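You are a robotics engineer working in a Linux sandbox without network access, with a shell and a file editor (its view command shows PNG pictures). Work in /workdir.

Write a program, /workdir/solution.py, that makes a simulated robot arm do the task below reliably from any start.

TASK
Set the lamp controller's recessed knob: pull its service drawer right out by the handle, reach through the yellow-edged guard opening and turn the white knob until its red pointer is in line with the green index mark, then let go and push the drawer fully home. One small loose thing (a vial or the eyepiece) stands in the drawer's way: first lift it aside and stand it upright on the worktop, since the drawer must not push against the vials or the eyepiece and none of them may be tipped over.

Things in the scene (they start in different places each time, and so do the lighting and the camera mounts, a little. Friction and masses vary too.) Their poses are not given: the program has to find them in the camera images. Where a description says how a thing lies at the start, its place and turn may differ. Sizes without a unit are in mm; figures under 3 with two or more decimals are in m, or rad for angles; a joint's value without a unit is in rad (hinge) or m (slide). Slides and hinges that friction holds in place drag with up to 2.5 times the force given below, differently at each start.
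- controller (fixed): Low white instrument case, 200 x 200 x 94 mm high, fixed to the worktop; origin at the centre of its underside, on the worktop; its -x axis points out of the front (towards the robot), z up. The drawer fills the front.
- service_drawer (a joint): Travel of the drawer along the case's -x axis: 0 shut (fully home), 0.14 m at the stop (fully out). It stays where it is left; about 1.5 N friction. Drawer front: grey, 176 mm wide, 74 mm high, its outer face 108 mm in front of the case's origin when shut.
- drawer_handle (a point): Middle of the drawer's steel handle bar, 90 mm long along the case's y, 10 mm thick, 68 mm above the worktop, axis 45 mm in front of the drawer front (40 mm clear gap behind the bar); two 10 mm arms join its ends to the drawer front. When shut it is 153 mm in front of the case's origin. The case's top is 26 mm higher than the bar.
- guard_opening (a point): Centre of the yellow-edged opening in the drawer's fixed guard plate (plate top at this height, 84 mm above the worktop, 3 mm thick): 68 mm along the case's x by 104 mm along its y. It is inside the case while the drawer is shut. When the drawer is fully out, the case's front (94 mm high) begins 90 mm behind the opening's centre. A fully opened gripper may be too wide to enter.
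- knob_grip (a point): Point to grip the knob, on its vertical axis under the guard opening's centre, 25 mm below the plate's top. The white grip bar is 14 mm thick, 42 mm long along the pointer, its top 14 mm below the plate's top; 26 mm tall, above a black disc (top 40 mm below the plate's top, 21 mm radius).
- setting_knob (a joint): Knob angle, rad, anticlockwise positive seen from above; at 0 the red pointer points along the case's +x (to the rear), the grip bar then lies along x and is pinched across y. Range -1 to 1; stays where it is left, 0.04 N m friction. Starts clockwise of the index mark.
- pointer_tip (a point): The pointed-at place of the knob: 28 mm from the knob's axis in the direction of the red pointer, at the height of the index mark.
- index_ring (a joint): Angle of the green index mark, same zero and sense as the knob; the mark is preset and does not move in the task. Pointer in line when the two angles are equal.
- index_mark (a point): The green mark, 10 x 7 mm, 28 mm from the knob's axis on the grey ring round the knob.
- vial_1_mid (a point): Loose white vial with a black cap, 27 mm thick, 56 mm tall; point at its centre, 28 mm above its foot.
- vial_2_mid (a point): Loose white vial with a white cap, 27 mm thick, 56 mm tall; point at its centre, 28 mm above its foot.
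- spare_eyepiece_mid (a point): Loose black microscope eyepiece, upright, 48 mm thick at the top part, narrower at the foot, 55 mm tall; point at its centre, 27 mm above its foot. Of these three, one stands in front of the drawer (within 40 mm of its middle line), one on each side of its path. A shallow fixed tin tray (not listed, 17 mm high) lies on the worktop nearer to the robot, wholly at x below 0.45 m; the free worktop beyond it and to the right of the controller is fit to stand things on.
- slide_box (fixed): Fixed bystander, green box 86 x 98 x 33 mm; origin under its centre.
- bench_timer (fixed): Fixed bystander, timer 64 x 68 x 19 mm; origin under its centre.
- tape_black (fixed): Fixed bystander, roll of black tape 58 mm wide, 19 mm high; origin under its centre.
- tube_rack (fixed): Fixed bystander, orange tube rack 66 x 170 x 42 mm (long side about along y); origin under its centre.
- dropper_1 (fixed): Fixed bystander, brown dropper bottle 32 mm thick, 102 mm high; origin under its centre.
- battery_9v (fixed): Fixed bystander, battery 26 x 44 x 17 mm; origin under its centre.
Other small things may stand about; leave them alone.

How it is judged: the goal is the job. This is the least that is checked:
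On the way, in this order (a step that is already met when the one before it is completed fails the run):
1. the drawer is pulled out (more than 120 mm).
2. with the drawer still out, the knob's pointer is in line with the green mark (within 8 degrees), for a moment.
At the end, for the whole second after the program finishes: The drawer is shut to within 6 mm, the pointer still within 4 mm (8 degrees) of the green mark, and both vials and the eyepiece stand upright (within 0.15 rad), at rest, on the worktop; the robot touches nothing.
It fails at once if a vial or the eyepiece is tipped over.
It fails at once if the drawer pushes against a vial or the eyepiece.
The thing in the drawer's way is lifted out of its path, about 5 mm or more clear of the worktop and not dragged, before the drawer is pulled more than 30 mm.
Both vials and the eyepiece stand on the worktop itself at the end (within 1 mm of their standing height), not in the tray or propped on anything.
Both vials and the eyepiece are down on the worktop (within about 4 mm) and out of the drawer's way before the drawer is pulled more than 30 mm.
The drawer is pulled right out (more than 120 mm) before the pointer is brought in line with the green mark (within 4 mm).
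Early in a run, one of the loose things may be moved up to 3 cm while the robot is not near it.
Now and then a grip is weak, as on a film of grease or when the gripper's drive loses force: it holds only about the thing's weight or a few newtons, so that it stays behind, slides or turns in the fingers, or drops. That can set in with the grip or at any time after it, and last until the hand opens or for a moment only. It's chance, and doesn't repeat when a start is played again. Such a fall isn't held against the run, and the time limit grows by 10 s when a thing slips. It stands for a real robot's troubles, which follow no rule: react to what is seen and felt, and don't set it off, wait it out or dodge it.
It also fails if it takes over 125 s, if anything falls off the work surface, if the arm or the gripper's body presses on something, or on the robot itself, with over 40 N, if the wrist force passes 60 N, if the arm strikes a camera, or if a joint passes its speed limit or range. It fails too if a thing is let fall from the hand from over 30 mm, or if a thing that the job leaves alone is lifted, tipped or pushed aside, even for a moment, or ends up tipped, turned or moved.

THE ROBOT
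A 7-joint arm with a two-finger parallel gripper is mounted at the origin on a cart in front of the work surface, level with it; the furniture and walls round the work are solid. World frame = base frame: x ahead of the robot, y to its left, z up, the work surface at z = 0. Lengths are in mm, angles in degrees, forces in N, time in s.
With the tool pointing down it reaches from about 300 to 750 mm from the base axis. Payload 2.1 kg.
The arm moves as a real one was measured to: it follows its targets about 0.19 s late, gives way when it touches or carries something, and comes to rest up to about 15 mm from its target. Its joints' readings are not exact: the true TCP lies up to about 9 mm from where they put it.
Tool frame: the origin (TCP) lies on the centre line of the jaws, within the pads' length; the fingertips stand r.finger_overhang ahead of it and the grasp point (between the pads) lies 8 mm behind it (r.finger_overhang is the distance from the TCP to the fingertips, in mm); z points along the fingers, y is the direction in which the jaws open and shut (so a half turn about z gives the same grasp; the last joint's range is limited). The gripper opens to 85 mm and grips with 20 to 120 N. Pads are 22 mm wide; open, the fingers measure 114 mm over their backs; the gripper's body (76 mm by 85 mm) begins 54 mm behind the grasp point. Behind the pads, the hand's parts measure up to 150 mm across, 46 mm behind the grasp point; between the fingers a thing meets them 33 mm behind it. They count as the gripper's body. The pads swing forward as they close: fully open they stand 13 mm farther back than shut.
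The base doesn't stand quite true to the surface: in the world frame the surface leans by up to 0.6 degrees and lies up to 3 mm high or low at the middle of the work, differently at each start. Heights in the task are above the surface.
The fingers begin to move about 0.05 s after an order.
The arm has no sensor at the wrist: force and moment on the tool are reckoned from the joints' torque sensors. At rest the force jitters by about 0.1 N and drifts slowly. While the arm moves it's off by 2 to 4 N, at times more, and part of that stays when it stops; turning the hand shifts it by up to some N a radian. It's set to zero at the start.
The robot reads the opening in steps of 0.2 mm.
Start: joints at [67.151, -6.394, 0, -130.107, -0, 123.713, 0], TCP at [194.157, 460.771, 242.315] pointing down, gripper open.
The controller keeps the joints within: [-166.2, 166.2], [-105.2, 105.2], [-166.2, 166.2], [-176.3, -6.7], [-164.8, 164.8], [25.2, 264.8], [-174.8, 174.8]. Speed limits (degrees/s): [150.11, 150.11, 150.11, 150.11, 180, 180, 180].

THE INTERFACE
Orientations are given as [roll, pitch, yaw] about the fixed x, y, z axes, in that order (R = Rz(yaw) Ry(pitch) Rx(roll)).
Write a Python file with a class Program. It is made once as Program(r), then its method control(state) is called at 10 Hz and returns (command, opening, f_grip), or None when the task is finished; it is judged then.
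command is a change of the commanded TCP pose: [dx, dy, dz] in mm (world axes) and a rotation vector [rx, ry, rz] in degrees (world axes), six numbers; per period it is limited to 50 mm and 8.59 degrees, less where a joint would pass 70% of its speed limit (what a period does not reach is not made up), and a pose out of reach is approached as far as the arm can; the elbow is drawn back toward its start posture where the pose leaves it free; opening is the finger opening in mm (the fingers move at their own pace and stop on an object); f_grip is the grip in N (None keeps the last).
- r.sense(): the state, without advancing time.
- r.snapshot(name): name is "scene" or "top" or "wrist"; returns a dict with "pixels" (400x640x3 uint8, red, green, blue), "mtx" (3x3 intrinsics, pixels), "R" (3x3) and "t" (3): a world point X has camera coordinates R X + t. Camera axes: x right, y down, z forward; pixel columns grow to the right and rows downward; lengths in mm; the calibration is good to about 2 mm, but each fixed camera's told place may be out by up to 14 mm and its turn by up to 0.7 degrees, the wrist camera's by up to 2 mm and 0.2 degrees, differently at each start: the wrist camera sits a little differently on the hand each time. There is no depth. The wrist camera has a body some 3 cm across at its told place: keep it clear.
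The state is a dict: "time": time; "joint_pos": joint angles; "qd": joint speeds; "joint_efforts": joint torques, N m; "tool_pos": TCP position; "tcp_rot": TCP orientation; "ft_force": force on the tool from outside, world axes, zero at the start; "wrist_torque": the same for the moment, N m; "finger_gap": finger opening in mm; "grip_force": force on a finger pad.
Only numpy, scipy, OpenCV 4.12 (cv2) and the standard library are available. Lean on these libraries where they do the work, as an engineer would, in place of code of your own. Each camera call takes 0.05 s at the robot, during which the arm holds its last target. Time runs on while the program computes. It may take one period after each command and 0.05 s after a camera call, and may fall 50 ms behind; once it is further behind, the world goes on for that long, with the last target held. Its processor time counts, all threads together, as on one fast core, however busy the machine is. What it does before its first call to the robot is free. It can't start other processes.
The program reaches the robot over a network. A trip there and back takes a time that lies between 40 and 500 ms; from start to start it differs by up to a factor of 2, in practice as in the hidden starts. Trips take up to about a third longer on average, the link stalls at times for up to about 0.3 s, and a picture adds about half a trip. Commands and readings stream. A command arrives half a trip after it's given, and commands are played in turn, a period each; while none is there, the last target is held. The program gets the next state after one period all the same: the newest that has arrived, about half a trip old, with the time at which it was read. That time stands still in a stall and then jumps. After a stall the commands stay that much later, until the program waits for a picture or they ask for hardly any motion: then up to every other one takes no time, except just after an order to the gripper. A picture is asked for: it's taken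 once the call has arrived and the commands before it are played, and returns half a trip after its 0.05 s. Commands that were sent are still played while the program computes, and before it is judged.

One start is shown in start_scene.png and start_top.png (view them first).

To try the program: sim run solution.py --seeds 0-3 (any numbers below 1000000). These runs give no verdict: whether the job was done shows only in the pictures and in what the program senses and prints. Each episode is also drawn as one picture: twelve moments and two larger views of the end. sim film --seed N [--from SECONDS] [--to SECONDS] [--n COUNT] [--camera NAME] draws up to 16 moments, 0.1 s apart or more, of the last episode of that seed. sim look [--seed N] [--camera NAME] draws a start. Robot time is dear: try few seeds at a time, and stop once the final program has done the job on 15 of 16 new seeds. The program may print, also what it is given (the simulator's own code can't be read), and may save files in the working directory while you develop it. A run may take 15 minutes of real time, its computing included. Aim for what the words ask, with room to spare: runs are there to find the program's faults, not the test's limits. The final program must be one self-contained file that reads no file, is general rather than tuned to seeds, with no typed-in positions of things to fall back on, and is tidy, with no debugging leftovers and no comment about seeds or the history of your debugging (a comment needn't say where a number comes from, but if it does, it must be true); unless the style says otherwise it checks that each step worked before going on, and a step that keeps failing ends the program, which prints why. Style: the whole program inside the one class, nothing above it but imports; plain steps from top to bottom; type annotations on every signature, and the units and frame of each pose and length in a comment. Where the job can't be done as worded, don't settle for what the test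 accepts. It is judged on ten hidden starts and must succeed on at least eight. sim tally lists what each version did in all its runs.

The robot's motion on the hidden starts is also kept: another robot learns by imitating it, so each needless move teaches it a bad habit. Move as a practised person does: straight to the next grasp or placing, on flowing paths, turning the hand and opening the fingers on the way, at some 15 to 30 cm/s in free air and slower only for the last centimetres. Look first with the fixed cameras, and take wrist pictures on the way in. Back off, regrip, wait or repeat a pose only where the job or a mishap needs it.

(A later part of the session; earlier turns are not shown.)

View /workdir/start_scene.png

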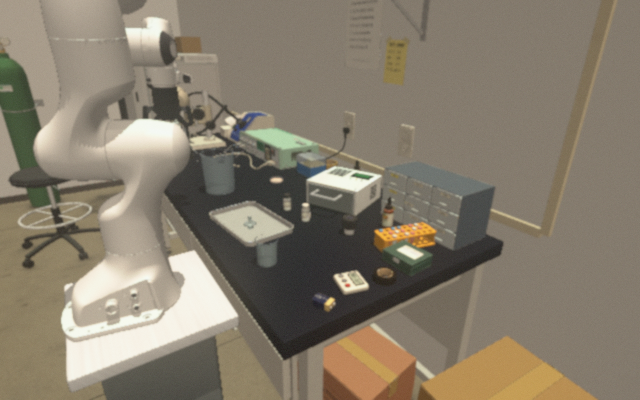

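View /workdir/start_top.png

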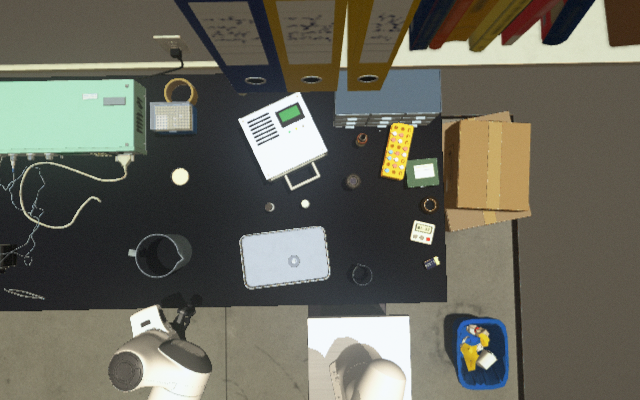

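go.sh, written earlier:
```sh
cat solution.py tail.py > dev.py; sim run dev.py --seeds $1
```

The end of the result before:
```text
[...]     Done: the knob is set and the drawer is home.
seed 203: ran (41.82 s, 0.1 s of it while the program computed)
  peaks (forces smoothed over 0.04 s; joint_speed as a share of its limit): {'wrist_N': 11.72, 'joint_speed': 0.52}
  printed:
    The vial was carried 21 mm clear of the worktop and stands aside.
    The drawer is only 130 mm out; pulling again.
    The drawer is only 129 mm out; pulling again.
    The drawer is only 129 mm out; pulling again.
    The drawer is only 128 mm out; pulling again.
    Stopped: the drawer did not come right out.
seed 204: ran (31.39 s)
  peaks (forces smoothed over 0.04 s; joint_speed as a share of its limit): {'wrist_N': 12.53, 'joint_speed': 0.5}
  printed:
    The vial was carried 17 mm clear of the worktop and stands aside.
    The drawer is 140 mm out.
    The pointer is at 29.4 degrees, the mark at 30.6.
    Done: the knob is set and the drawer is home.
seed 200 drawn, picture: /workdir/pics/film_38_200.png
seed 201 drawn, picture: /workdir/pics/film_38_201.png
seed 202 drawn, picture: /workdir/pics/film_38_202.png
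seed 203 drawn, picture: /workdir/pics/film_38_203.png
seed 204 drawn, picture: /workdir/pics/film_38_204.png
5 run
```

```bash
cd /workdir && cat solution.py && cat tail.py go.sh show.py
```

View /workdir/pics/film_38_203.png

```text
from typing import Any, Generator, Optional

import cv2
import numpy as np
from scipy import ndimage
from scipy.optimize import minimize
from scipy.spatial.transform import Rotation


class Program:
    """Clears the drawer's way, pulls the drawer out, sets the knob and pushes the drawer home.

    Units are mm, degrees, N and s unless a comment says otherwise. "World" is the robot's base frame.
    "Case" is the controller's frame: origin under its centre, -x out of the front, z up from the worktop.
    A pose is [x, y, z, yaw] of the TCP in the world frame, with the tool pointing down.
    Points given to pose() and all offsets beside them are in mm in the case frame.
    The steps are generators that yield one command per control period.
    """

    PERIOD = 0.1  # s
    TRIES = 4
    FAST, NEAR, SLOW = 260.0, 160.0, 70.0  # TCP speeds, mm/s
    TURN_RATE = 75.0  # degrees/s

    # The job's parts.
    HANDLE = np.array([-153.0, 0.0, 68.0])  # middle of the bar with the drawer shut, case frame, mm
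    KNOB = np.array([-50.0, 0.0, 0.0])  # foot of the knob's axis with the drawer shut, case frame, mm
    PLATE_Z, POINTER_Z, MARK_Z = 84.0, 70.0, 41.5  # above the worktop, mm
    TRAVEL, HALF_WIDTH = 140.0, 88.0  # of the drawer, mm
    LEAST_TRAVEL = 120.0  # beyond which the drawer counts as out, mm
    RADIUS = {"vial": 13.5, "eyepiece": 24.0}  # mm
    TRAY_END = 450.0  # world x that the tray does not pass, mm

    # Handling a loose thing.
    GRIP_HEIGHT = {"vial": 30.0, "eyepiece": 36.0}  # TCP above the thing's foot, mm
    JAW_ROOM = 24.0  # opening beyond the thing's width, mm
    LIFT = 20.0  # mm

    # The map of the worktop in front of the case.
    MAP_CORNER = np.array([-440.0, -360.0])  # case frame, mm
    MAP_SIZE, MAP_STEP = (400.0, 720.0), 2.0  # mm, and mm per cell

    # The arm: modified Denavit-Hartenberg rows (mm, mm, degrees), and a spring-and-friction model of its servo,
    # rounded from a fit to its recorded motion.
    LINKS = ((0, 333, 0), (0, 0, -90), (0, 316, 90), (82.5, 0, 90), (-82.5, 384, -90), (0, 0, 90), (88, 0, 90))
    JOINT_SPRING = np.array([38.0, 26.0, 35.0, 36.0, 19.0, 28.0, 13.0])  # N m/rad
    TOOL_SPRING = np.array([200.0, 200.0, 200.0, 11.5, 11.5, 11.5])  # N/m and N m/rad
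    JOINT_DAMPING = np.array([4.0, 6.1, 5.4, 7.6, 2.0, 2.8, 2.0])  # N m s/rad
    TOOL_DAMPING = np.array([12.0, 12.0, 12.0, 1.7, 1.7, 1.7])  # N s/m and N m s/rad
    FRICTION = np.array([0.6, 0.7, 0.42, 0.6, 0.38, 0.72, 0.3])  # N m
    LOAD = np.array([-0.6, 0.97, 0.2, -0.6, -0.15, 0.0, 0.08])  # steady torque that the servo leaves, N m
    LAG = 0.17  # s

    class Failed(Exception):
        """A step could not be done."""

    def __init__(self, r: Any) -> None:
        self.r = r
        self.state = r.sense()
        self.origin, self.yaw = np.zeros(3), 0.0  # the case in the world frame, mm and degrees
        self.top_frame = (self.origin, self.yaw)  # the same as the top camera tells it
        self.mount = (np.zeros(3), np.eye(3))  # TCP (mm) and tool axes in the wrist camera's frame
        self.travel = 0.0  # how far the drawer is out, mm
        self.things: list[dict] = []  # each has a "kind" and a "foot" (case frame, mm)
        self.clutter = np.zeros((0, 0), bool)  # map of all on the worktop but the loose things
        self.goal = self.measured()  # pose that the hand should have now
        self.bias = np.zeros(4)  # learnt sideways correction of that pose
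        self.trail = np.tile(np.r_[self.goal, self.bias], (9, 1))  # the latest goals and biases, oldest first
        self.headings = np.zeros(7)  # the way each joint last moved, -1 to 1
        self.sent = (self.goal[:3], self.attitude(self.goal[3]))  # commanded place (world frame, mm) and attitude
        self.gap, self.grip = 85.0, 30.0  # ordered opening, mm, and grip, N
        self.steps = self.job()

    def control(self, state: dict) -> Optional[tuple]:
        self.state = state
        try:
            return next(self.steps, None)
        except self.Failed as reason:
            print(f"Stopped: {reason}.")
            return None

    # ------------------------------------------------------------------ the job

    def job(self) -> Generator:
        self.survey()
        yield from self.look_in_front()
        yield from self.clear_the_way()
        wrist = yield from self.pull_drawer()
        yield from self.set_knob(wrist)
        yield from self.shut_drawer()
        print("Done: the knob is set and the drawer is home.")

    def survey(self) -> None:
        """Finds the case, the loose things and the free worktop from above, and the wrist camera's mount."""
        top = self.picture("top")
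        self.origin, self.yaw = self.top_frame = self.find_case(top)
        self.things, self.clutter = self.map_worktop(top)
        wrist = self.picture("wrist")
        tool = Rotation.from_euler("xyz", self.state["tcp_rot"], degrees=True).as_matrix()
        self.mount = (wrist["R"] @ self.state["tool_pos"] + wrist["t"], wrist["R"] @ tool)

    def look_in_front(self) -> Generator:
        """Comes in above the drawer's front and measures the handle and the things from there."""
        for height in (205.0, 235.0, 180.0):  # TCP above the worktop, mm
            yield from self.move((self.pose([-190, 0, height], 0), self.FAST))
            wrist = self.picture("wrist")
            if self.locate_case(wrist, self.handle_outline(wrist), self.HANDLE, reach=50.0):
                break
        else:
            raise self.Failed("the handle is not in the wrist picture")
        # The fingers may hide a thing at the side, but one in the middle has to show.
        self.things = [thing for thing in self.things
                       if self.locate_thing(wrist, thing, reach=38.0) or abs(thing["foot"][1]) > self.HALF_WIDTH]
        for kind in self.RADIUS:  # if the top camera missed it, search the drawer's path
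            thing = {"kind": kind, "foot": self.HANDLE * [1, 1, 0] - [self.TRAVEL / 2, 0, 0]}
            if not any(map(self.in_the_way, self.things)) and self.locate_thing(wrist, thing, reach=65.0):
                self.things.append(thing)
        if not any(map(self.in_the_way, self.things)):
            raise self.Failed("the thing in the drawer's way was not found")

    def clear_the_way(self) -> Generator:
        """Stands aside whatever is in the drawer's way."""
        for _ in range(self.TRIES + 2):
            blocking = [thing for thing in self.things if self.in_the_way(thing)]
            if not blocking:
                return
            thing = min(blocking, key=lambda each: abs(each["foot"][1]))
            if (yield from self.pick(thing)):
                yield from self.put_aside(thing)
        raise self.Failed("the drawer's way could not be cleared")

    def pick(self, thing: dict) -> Generator:
        """Grips the thing from above and lifts it a little; returns whether it came along."""
        width, height = 2 * self.RADIUS[thing["kind"]], self.GRIP_HEIGHT[thing["kind"]]  # mm
        self.gap, self.grip = width + self.JAW_ROOM, 30.0
        yield from self.move(*self.rise(92), (self.pose(self.grip_place(thing) + [0, 0, 92], 0), self.NEAR))
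        if not self.locate_thing(self.picture("wrist"), thing, reach=36.0):
            yield from self.look_for(thing, thing["foot"], reach=70.0)
            return False
        yield from self.enter(self.pose(self.grip_place(thing) + [0, 0, 78], 0), 78 - height, slack=2.5)
        if (yield from self.close_on(width)):
            hand = Rotation.from_euler("xyz", self.state["tcp_rot"], degrees=True)
            # Its foot in the tool frame, mm; the pads have centred it.
            thing["held"] = hand.inv().apply(self.to_world(thing["foot"]) - self.state["tool_pos"]) * [1, 0, 1]
            yield from self.move((self.goal + [0, 0, self.LIFT, 0], self.SLOW))
            clearance = self.clearance(self.picture("wrist"), thing)
            if self.holds(width):
                if clearance > 0.6 * self.LIFT:
                    return True
                yield from self.set_down(clearance)
        print(f"The {thing['kind']} did not come along; gripping it again.")
        yield from self.release(width + self.JAW_ROOM)
        return False

    def put_aside(self, thing: dict) -> Generator:
        """Carries the gripped thing to a free place and stands it there."""
        width, start = 2 * self.RADIUS[thing["kind"]], thing["foot"]  # mm; case frame, mm
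        route, lift = self.plan_route(thing)
        low = self.to_case(self.goal[:3])[2]  # TCP above the worktop, mm
        legs = [(self.pose([*corner, low + lift], 0), self.NEAR) for corner in route]
        if lift:
            legs = self.rise(low + lift) + legs + [(self.pose([*route[-1], low], 0), self.NEAR)]
        yield from self.move(*legs)
        clearance = self.clearance(self.picture("wrist"), thing)
        if self.state["finger_gap"] < 8:  # a thing that has only slid down is still held, by its top
            print(f"The {thing['kind']} slipped out on the way; looking for it.")
            yield from self.release(width + self.JAW_ROOM)
            end = np.r_[route[-1], 0.0]  # case frame, mm
            yield from self.look_for(thing, (start + end) / 2, reach=np.linalg.norm(end - start) / 2 + 40)
            return
        yield from self.set_down(clearance)
        thing["foot"] = self.to_case(self.state["tool_pos"]) * [1, 1, 0]
        yield from self.release(width + self.JAW_ROOM, periods=1)
        self.follow_things(self.picture("top"), thing)
        print(f"The {thing['kind']} was carried {clearance:.0f} mm clear of the worktop and stands aside.")

    def look_for(self, thing: dict, middle: np.ndarray, reach: float) -> Generator:
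        """Looks from higher up for a thing within reach, mm, of middle (case frame, mm)."""
        thing["foot"] = middle
        for ahead in (30.0, 70.0):  # TCP past the middle, mm
            yield from self.move(*self.rise(120), (self.pose(middle + [ahead, 0, 235], 0), self.FAST), gap=85.0)
            if self.locate_thing(self.picture("wrist"), thing, reach):
                return
        raise self.Failed(f"the {thing['kind']} cannot be found standing upright")

    def pull_drawer(self) -> Generator:
        """Pulls the drawer as far as it goes and comes over the knob; returns a wrist picture from there."""
        for _ in range(self.TRIES):
            bar = self.HANDLE - [self.travel, 0, 0]  # case frame, mm
            yield from self.move(*self.rise(105), (self.pose(bar + [0, 0, 75], -90), self.FAST), gap=34.0)
            wrist = self.picture("wrist")
            shift, score = self.search(wrist, self.handle_outline(wrist), reach=20.0)
            if score < 1.0:
                raise self.Failed("the handle is not where it should be")
            self.origin = self.origin + shift
            yield from self.enter(self.pose(bar + [0, 0, 25], -90), 25.0, slack=6.0)
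            self.grip = 50.0
            pulled = yield from self.close_on(10.0)
            if pulled:
                out = self.HANDLE - [self.TRAVEL, 0, 0]  # case frame, mm
                # The arm gives way, so it aims past the stop and then eases off.
                yield from self.move((self.pose(out + [24, 0, 0], -90), self.NEAR),
                                     (self.pose(out - [14, 0, 0], -90), self.SLOW))
                yield from self.move((self.pose(out - [4, 0, 0], -90), self.NEAR))
                pulled = self.holds(10.0)
            yield from self.release(30.0)
            over_knob = self.pose(self.KNOB + [-self.TRAVEL, 0, 145], -25)  # turned clockwise, as the knob starts
            yield from self.move(*self.rise(120), (over_knob, self.FAST))
            wrist = self.picture("wrist")
            if not self.locate_opening(wrist):
                self.travel = self.TRAVEL / 2
                shift, _ = self.search(wrist, self.handle_outline(wrist), reach=self.TRAVEL / 2 + 5)
                self.travel = float(np.clip(self.travel - (shift @ self.turn(self.yaw))[0], 0, self.TRAVEL))
            elif self.travel > self.TRAVEL - 7:
                print(f"The drawer is {self.travel:.0f} mm out.")
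                return wrist
            elif pulled and self.travel > self.LEAST_TRAVEL:  # the tray's rim can stand in the last of its path
                print(f"The drawer is {self.travel:.0f} mm out, short of its stop, and goes no farther.")
                return wrist
            print(f"The drawer is only {self.travel:.0f} mm out; pulling again.")
        raise self.Failed("the drawer did not come right out")

    def set_knob(self, wrist: dict) -> Generator:
        """Turns the pointer to the mark; the open fingers are left in the guard opening."""
        axis = self.KNOB - [self.travel, 0, 0]  # case frame, mm
        above, depth = axis + [0, 0, 108], 44.0  # TCP with the fingertips over the plate, and the way down, mm
        mark, pointer = self.mark_angle(wrist), self.pointer_angle(wrist)  # case frame, degrees
        inside = False
        self.grip = 40.0
        for _ in range(self.TRIES + 1):
            if mark is None or pointer is None:
                yield from self.move(*self.rise(120), (self.pose(axis + [60, 0, 160], 0), self.FAST), gap=30.0)
                wrist = self.picture("wrist")
                mark, pointer = self.mark_angle(wrist) if mark is None else mark, self.pointer_angle(wrist)
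                inside = False
                continue
            if inside:
                yield from self.move((self.pose(above - [0, 0, depth], pointer), self.SLOW))
            else:
                yield from self.enter(self.pose(above, pointer), depth, slack=4.0)
            inside = yield from self.close_on(14.0)
            if inside:
                yield from self.move((self.pose(above - [0, 0, depth], mark), self.SLOW))
                yield from self.hold(2)
            yield from self.release(max(26.0, self.state["finger_gap"] + 6), periods=2)
            pointer = self.pointer_angle(self.picture("wrist")) if inside else None
            if pointer is not None and abs(pointer - mark) < 3.5:
                print(f"The pointer is at {pointer:.1f} degrees, the mark at {mark:.1f}.")
                return
            print("The pointer is not at the mark; gripping the knob again.")
        raise self.Failed("the pointer could not be set to the mark")

    def shut_drawer(self) -> Generator:
        """Pushes the handle with the shut fingers until the drawer is home, and leaves it."""
        touch = self.HANDLE - [16, 0, 0]  # TCP with the fingers against the shut drawer's bar, case frame, mm
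        start = touch - [self.travel + 16, 0, 0]  # TCP just in front of the open drawer's bar, case frame, mm
        yield from self.move(*self.rise(120), (self.pose(start + [0, 0, 52], 0), self.FAST),
                             (self.pose(start, 0), self.NEAR), (self.pose(touch - [15, 0, 0], 0), self.NEAR),
                             (self.pose(touch + [15, 0, 0], 0), self.SLOW), gap=0.0)
< truncated lines 260-525 >
...icture")
        return np.r_[centre, 0.0], yaw

    def map_worktop(self, top: dict) -> tuple[list, np.ndarray]:
        """Returns the loose things near the drawer and a map of all else that stands on the dark worktop."""
        view = self.plan_view(top, self.top_frame, np.r_[self.MAP_CORNER, 45.0], self.MAP_SIZE, self.MAP_STEP)
        view = cv2.GaussianBlur(view, (0, 0), 1.0)
        red = view[..., 0]
        level = cv2.morphologyEx(red, cv2.MORPH_OPEN, cv2.getStructuringElement(cv2.MORPH_ELLIPSE, (45, 45)))
        worktop = np.clip(level, np.median(red[red < 90]), 115)  # follows glare, but not shadows or bright things
        raised = ndimage.binary_opening(red > worktop * 1.15 + 10, np.ones((2, 2)))
        labels, _ = ndimage.label(raised)
        things = []
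        for label, box in enumerate(ndimage.find_objects(labels), 1):
            cells = np.argwhere(labels[box] == label)[:, ::-1] + [box[1].start, box[0].start]
            centre, sides, _ = cv2.minAreaRect(cells.astype(np.float32))
            x, y = self.MAP_CORNER + self.MAP_STEP * np.array(centre)  # case frame, mm
            narrow, wide = (np.sort(sides) + 1) * self.MAP_STEP  # mm
            if 22 < narrow and wide < 60 and -290 < x < -105 and abs(y) < 185:
                dark = (red - worktop)[labels == label].mean() < 80
                things.append({"kind": "vial", "foot": np.array([x, y, 0.0]), "dark width": narrow * dark})
                raised[labels == label] = False
        widest = max(things, key=lambda each: each["dark width"], default=None)
        if widest and (widest["dark width"] > 37 or len(things) == 3):
            widest["kind"] = "eyepiece"
        return things, raised

    def follow_things(self, top: dict, placed: dict) -> None:
        """Notes any loose thing, other than the one just placed, that the top camera sees at a new place."""
        seen = self.map_worktop(top)[0]
        for thing in self.things:
            apart = [np.linalg.norm(each["foot"] - thing["foot"]) for each in seen]  # mm
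            if thing is not placed and seen and 9 < min(apart) < 42:
                thing["foot"] = seen[np.argmin(apart)]["foot"]

    # ------------------------------------------------------------------ the wrist camera
    # An outline has rows of [point (world frame, mm), outward normal, sign]; the sign is 1 where the inside is
    # the brighter side, and 0 where it may be either. Centres, ends and radii are in mm in the world frame too.

    @staticmethod
    def ring(centre: np.ndarray, radius: float, sign: float) -> np.ndarray:
        """The outline of a level circle."""
        angles = np.linspace(0, 2 * np.pi, 24, endpoint=False)
        normals = np.c_[np.cos(angles), np.sin(angles), np.zeros(24)]
        return np.c_[centre + radius * normals, normals, np.full(24, sign)]

    @staticmethod
    def rod(shot: dict, a: np.ndarray, b: np.ndarray, radius: float, count: int) -> np.ndarray:
        """The outline of both flanks of a bright cylinder from a to b, as the camera sees them."""
        axis = np.linspace(a, b, count)
        normals = np.cross(b - a, axis - shot["eye"])
        normals /= np.linalg.norm(normals, axis=1, keepdims=True)
        return np.concatenate([np.c_[axis + radius * side, side, np.ones(count)] for side in (normals, -normals)])

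    def thing_outline(self, shot: dict, kind: str, foot: np.ndarray) -> np.ndarray:
        """The outline of an upright thing with its foot at this point, world frame, mm."""
        up = np.array([0.0, 0.0, 1.0])
        if kind == "eyepiece":  # lens, top face and widest rim
            return np.r_[self.ring(foot + 53.7 * up, 11.5, 1), self.ring(foot + 55 * up, 19.0, 0),
                         self.ring(foot + 50 * up, 23.7, 0)]
        arcs = np.r_[self.ring(foot, 11.8, 1), self.ring(foot + 46 * up, 10.7, 0)]  # foot and cap's lower rim
        return np.r_[self.ring(foot + 55.5 * up, 10.7, 0), arcs[arcs[:, 3:6] @ (shot["eye"] - foot) > 0],
                     self.rod(shot, foot + 4 * up, foot + 36 * up, 12.9, 6)]

    def handle_outline(self, shot: dict) -> np.ndarray:
        """The outline of the bar and its two arms."""
        bar = self.HANDLE - [self.travel, 0, 0]  # case frame, mm
        rods = (([0, -36, 0], [0, 36, 0], 14), ([9, 45, 0], [34, 45, 0], 8), ([9, -45, 0], [34, -45, 0], 8))
        return np.concatenate([self.rod(shot, self.to_world(bar + a), self.to_world(bar + b), 5.0, count)
                               for a, b, count in rods])

    @staticmethod
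    def edge_score(shot: dict, outline: np.ndarray, shifts: np.ndarray, width: float) -> np.ndarray:
        """How sharp the picture is along the outline, across width mm, for each shift (world frame, mm)."""
        projection, tones = shot["mtx"] @ shot["R"], []
        for side in (-width, width):
            points = outline[:, :3] + side * outline[:, 3:6] - shot["eye"]
            seen = (points @ projection.T).astype(np.float32) + (shifts @ projection.T).astype(np.float32)[:, None]
            tones.append(cv2.remap(shot["tones"], seen[..., :2] / seen[..., 2:], None, cv2.INTER_LINEAR,
                                   borderMode=cv2.BORDER_REPLICATE))
        drop = tones[0] - tones[1]
        contrast = np.where(outline[:, 6] > 0, drop.mean(axis=-1), np.abs(drop).mean(axis=-1))
        return (np.sign(contrast) * np.log1p(np.abs(contrast) / 0.3)).mean(axis=-1)

    def search(self, shot: dict, outline: np.ndarray, reach: float, taken: tuple = ()) -> tuple[np.ndarray, float]:
        """The level shift (world frame, mm) within reach, not near a taken one, that fits best, and its score."""
        best = np.zeros(3)
        for span, step, width in ((reach, max(2.0, reach / 60), 1.6), (2.4, 0.4, 0.9)):
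            grid = np.mgrid[-span:span + 0.01:step, -span:span + 0.01:step, 0:1].reshape(3, -1).T
            shifts = best + grid[np.linalg.norm(grid, axis=1) <= span]
            scores = self.edge_score(shot, outline, shifts, width)
            for other in taken:
                scores[np.linalg.norm(shifts - other, axis=1) < 26] = 0
            best = shifts[scores.argmax()]
        return best, scores.max()

    def refine(self, shot: dict, outline: np.ndarray, centre: np.ndarray) -> tuple[np.ndarray, float]:
        """Fits the outline's place, range and yaw about centre; returns the shift (world frame, mm) and turn."""
        ray = (centre - shot["eye"]) / (centre - shot["eye"])[2]

        def misfit(x: np.ndarray) -> float:
            turn = self.turn(x[3])
            turned = np.c_[(outline[:, :3] - centre) @ turn.T + centre, outline[:, 3:6] @ turn.T, outline[:, 6]]
            return -self.edge_score(shot, turned, np.array([[x[0], x[1], 0.0]]) + x[2] * ray, 0.9)[0]

        simplex = np.r_[np.zeros((1, 4)), np.diag([1.0, 1.0, 5.0, 1.5])]
        x = minimize(misfit, np.zeros(4), method="Nelder-Mead",
                     options={"initial_simplex": simplex, "xatol": 0.05, "fatol": 1e-3}).x
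        return np.r_[x[:2], 0.0] + x[2] * ray, x[3]

    def locate_case(self, shot: dict, outline: np.ndarray, point: np.ndarray, reach: float) -> bool:
        """Corrects the case's frame from the outline of a part centred on point (case frame, mm)."""
        shift, score = self.search(shot, outline, reach)
        if score < 1.5:
            return False
        centre = self.to_world(point) + shift
        shift, turn = self.refine(shot, np.c_[outline[:, :3] + shift, outline[:, 3:]], centre)
        self.yaw += turn
        self.origin = centre + shift - self.turn(self.yaw) @ point
        return True

    def locate_opening(self, shot: dict) -> bool:
        """Measures the drawer from the opening's yellow edge; returns whether that edge was found."""
        centre = self.KNOB + [-self.TRAVEL, 0, self.PLATE_Z]  # case frame, mm
        corners = self.to_world(centre + np.array([[-36, -54, 0], [36, -54, 0], [36, 54, 0], [-36, 54, 0]]))
        outline = np.concatenate([self.rod(shot, 0.9 * a + 0.1 * b, 0.1 * a + 0.9 * b, 1.5, 12)
                                  for a, b in zip(corners, np.roll(corners, 1, axis=0))])
        red, green, blue = np.moveaxis(shot["tones"], -1, 0)
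        yellow = dict(shot, tones=np.dstack([np.minimum(red, 1.2 * green) - blue] * 3))
        shut = self.to_world(self.HANDLE)  # world frame, mm
        if not self.locate_case(yellow, outline, centre, reach=40.0):
            return False
        # A shift along the slide is the drawer's, not the case's.
        along = self.to_case(shut)[0] - self.HANDLE[0]
        self.origin = self.to_world([along, 0, 0])
        self.travel = self.TRAVEL + along
        return True

    def locate_thing(self, shot: dict, thing: dict, reach: float) -> bool:
        """Corrects the place of a thing that stands on the worktop within reach, mm, of where it was."""
        foot = self.to_world(thing["foot"])  # world frame, mm
        others = tuple(self.to_world(other["foot"]) - foot for other in self.things if other is not thing)
        shift, score = self.search(shot, self.thing_outline(shot, thing["kind"], foot), reach, others)
        if score < {"vial": 1.4, "eyepiece": 0.8}[thing["kind"]]:
            return False
        thing["foot"] = self.to_case(foot + shift)
        return True

    def clearance(self, shot: dict, thing: dict) -> float:
        """The gripped thing's height over the worktop with the hand at its goal, mm; it may have slid down."""
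        tool = shot["R"].T @ self.mount[1]
        tcp = shot["eye"] + shot["R"].T @ self.mount[0]  # world frame, mm
        foot = tcp + tool @ thing["held"]
        shifts = np.mgrid[0:1, -3:3.1, -6:30].reshape(3, -1).T @ tool.T
        scores = self.edge_score(shot, self.thing_outline(shot, thing["kind"], foot), shifts, 0.9)
        return float(self.to_case(foot + shifts[scores.argmax()])[2] + self.goal[2] - tcp[2])

    def patch(self, shot: dict, height: float, channel: int, ratio: float) -> np.ndarray:
        """The points (mm from the knob's axis, case axes) at this height where one colour outweighs the others."""
        corner, step = self.KNOB + [-self.travel - 40, -40, height], 0.25  # case frame, mm; mm per cell
        view = self.plan_view(shot, (self.origin, self.yaw), corner, (80, 80), step).astype(float)
        labels, count = ndimage.label(view[..., channel] > ratio * np.delete(view, channel, axis=2).max(axis=2) + 6)
        if not count:
            return np.zeros((0, 2))
        return np.argwhere(labels == 1 + np.bincount(labels.ravel())[1:].argmax())[:, ::-1] * step - 40

    def pointer_angle(self, shot: dict) -> Optional[float]:
        """The direction of the red stripe on the knob, case frame, degrees."""
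        points = self.patch(shot, self.POINTER_Z, 0, 1.8)
        if len(points) < 400:
            return None
        along = np.linalg.svd(points - points.mean(axis=0), full_matrices=False)[2][0]
        x, y = along * np.sign(along[0])
        return float(np.degrees(np.arctan2(y, x)))

    def mark_angle(self, shot: dict) -> Optional[float]:
        """The direction of the green mark from the knob's axis, case frame, degrees."""
        points = self.patch(shot, self.MARK_Z, 1, 1.3)
        if len(points) < 800:
            return None
        x, y = points.mean(axis=0)
        return float(np.degrees(np.arctan2(y, x)))


Base = Program
import pickle as _pk, time as _tm, sys as _sys
class Program(Base):
    def __init__(s, r):
        s.L=[]; s.P=[]; np.set_printoptions(precision=1,suppress=True,linewidth=200); s.last=None
        super().__init__(r)
    def note(s,*a): print('%5.1f'%s.state['time'],*a)
    def picture(s,name):
        c=super().picture(name)
        s.P.append(dict({k:c[k] for k in ('pixels','R','t','mtx')},name=name,st=s.state,origin=s.origin.copy(),yaw=s.yaw,travel=s.travel,things=[dict(t) for t in s.things],by=_sys._getframe(1).f_code.co_name,goal=s.goal.copy()))
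        return c
    def search(s,*a,**k):
        o=super().search(*a,**k); s.note('search',_sys._getframe(1).f_code.co_name,o[0]@s.turn(s.yaw),'%.2f'%o[1]); return o
    def refine(s,*a):
        o=super().refine(*a); s.note('refine',o[0]@s.turn(s.yaw),'%.1f'%o[1]); return o
    def clearance(s,*a):
        o=super().clearance(*a); s.note('foot',o); return o
    def pointer_angle(s,*a):
        o=super().pointer_angle(*a); s.note('pointer',o and round(o,1),'mark',s.mark_angle(*a),'travel %.1f'%s.travel); return o
    def settle(s):
        yield from super().settle(); s.note('settled',s.to_case(s.state['tool_pos']),(s.measured()-s.goal)[:3]@s.turn(s.yaw),s.state['ft_force']@s.turn(s.yaw))
    def look_in_front(s):
        yield from super().look_in_front(); s.first=(s.goal.copy(),s.origin.copy(),s.yaw); s.note('yaw %.0f'%s.yaw,[(t['kind'],t['foot'][:2]) for t in s.things])
    def follow_things(s,*a):
        super().follow_things(*a); s.note('after',[(t['foot'][:2]) for t in s.things])
    def job(s):
        yield from super().job()
        s.note('END'); g,s.origin,s.yaw=s.first; s.travel=0; s.gap=85
        yield from s.move((g,s.FAST)); w=s.picture('wrist'); s.search(w,s.handle_outline(w),20)
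    def close_on(s,w):
        o=yield from super().close_on(w); s.note('closed',o,s.state['finger_gap'],s.state['grip_force'],(s.measured()-s.goal)[:3]@s.turn(s.yaw),s.state['ft_force']@s.turn(s.yaw)); return o
    def control(s,st):
        try: o=super().control(st)
        except Exception:
            import traceback; print(traceback.format_exc()); o=None
        g=s.steps; names=[]
        while g is not None and hasattr(g,'gi_code'):
            names.append(g.gi_code.co_name); g=g.gi_yieldfrom
        s.L.append(dict(st,goal=s.goal.copy(),bias=s.bias.copy(),sent=s.sent,gap=s.gap,ph='/'.join(names[1:]),yaw=s.yaw,origin=s.origin.copy()))
        if o is None:
            fn='d/r_%d.pkl'%(_tm.time()*10%1e7); _pk.dump((s.L,s.P),open(fn,'wb')); print(fn,'travel %.1f'%s.travel)
        return o
cat solution.py tail.py > dev.py; sim run dev.py --seeds $1
import pickle,sys,numpy as np,cv2
from scipy.spatial.transform import Rotation as Ro
np.set_printoptions(precision=1,suppress=True,linewidth=220)
L,P=pickle.load(open(sys.argv[1],'rb'))
if len(sys.argv)>2:
  for l in L:
    if float(sys.argv[2])<=l['time']<=float(sys.argv[3]):
        R=Ro.from_euler('z',l['yaw'],True).as_matrix()
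        print('%.2f'%l['time'],l['ph'][-28:],np.r_[(l['goal'][:3]-l['origin'])@R,l['goal'][3]-l['yaw']],np.r_[(l['tool_pos']-l['goal'][:3])@R,l['tcp_rot'][2]-l['goal'][3]],'b',np.r_[l['bias'][:3]@R,l['bias'][3]],'F',l['ft_force']@R,'%.2f %.1f %.0f'%(l['wrist_torque'][2],l['finger_gap'],l['grip_force']))
ims=[p['pixels'][...,::-1].copy() for p in P]
for i,p in zip(ims,P): cv2.putText(i,'%s %.1f'%(p['by'],p['st']['time']),(5,20),0,.6,(0,255,255),1)
while len(ims)%3: ims.append(ims[0]*0)
cv2.imwrite('d/w.png',np.vstack([np.hstack(ims[i:i+3]) for i in range(0,len(ims),3)]))
```

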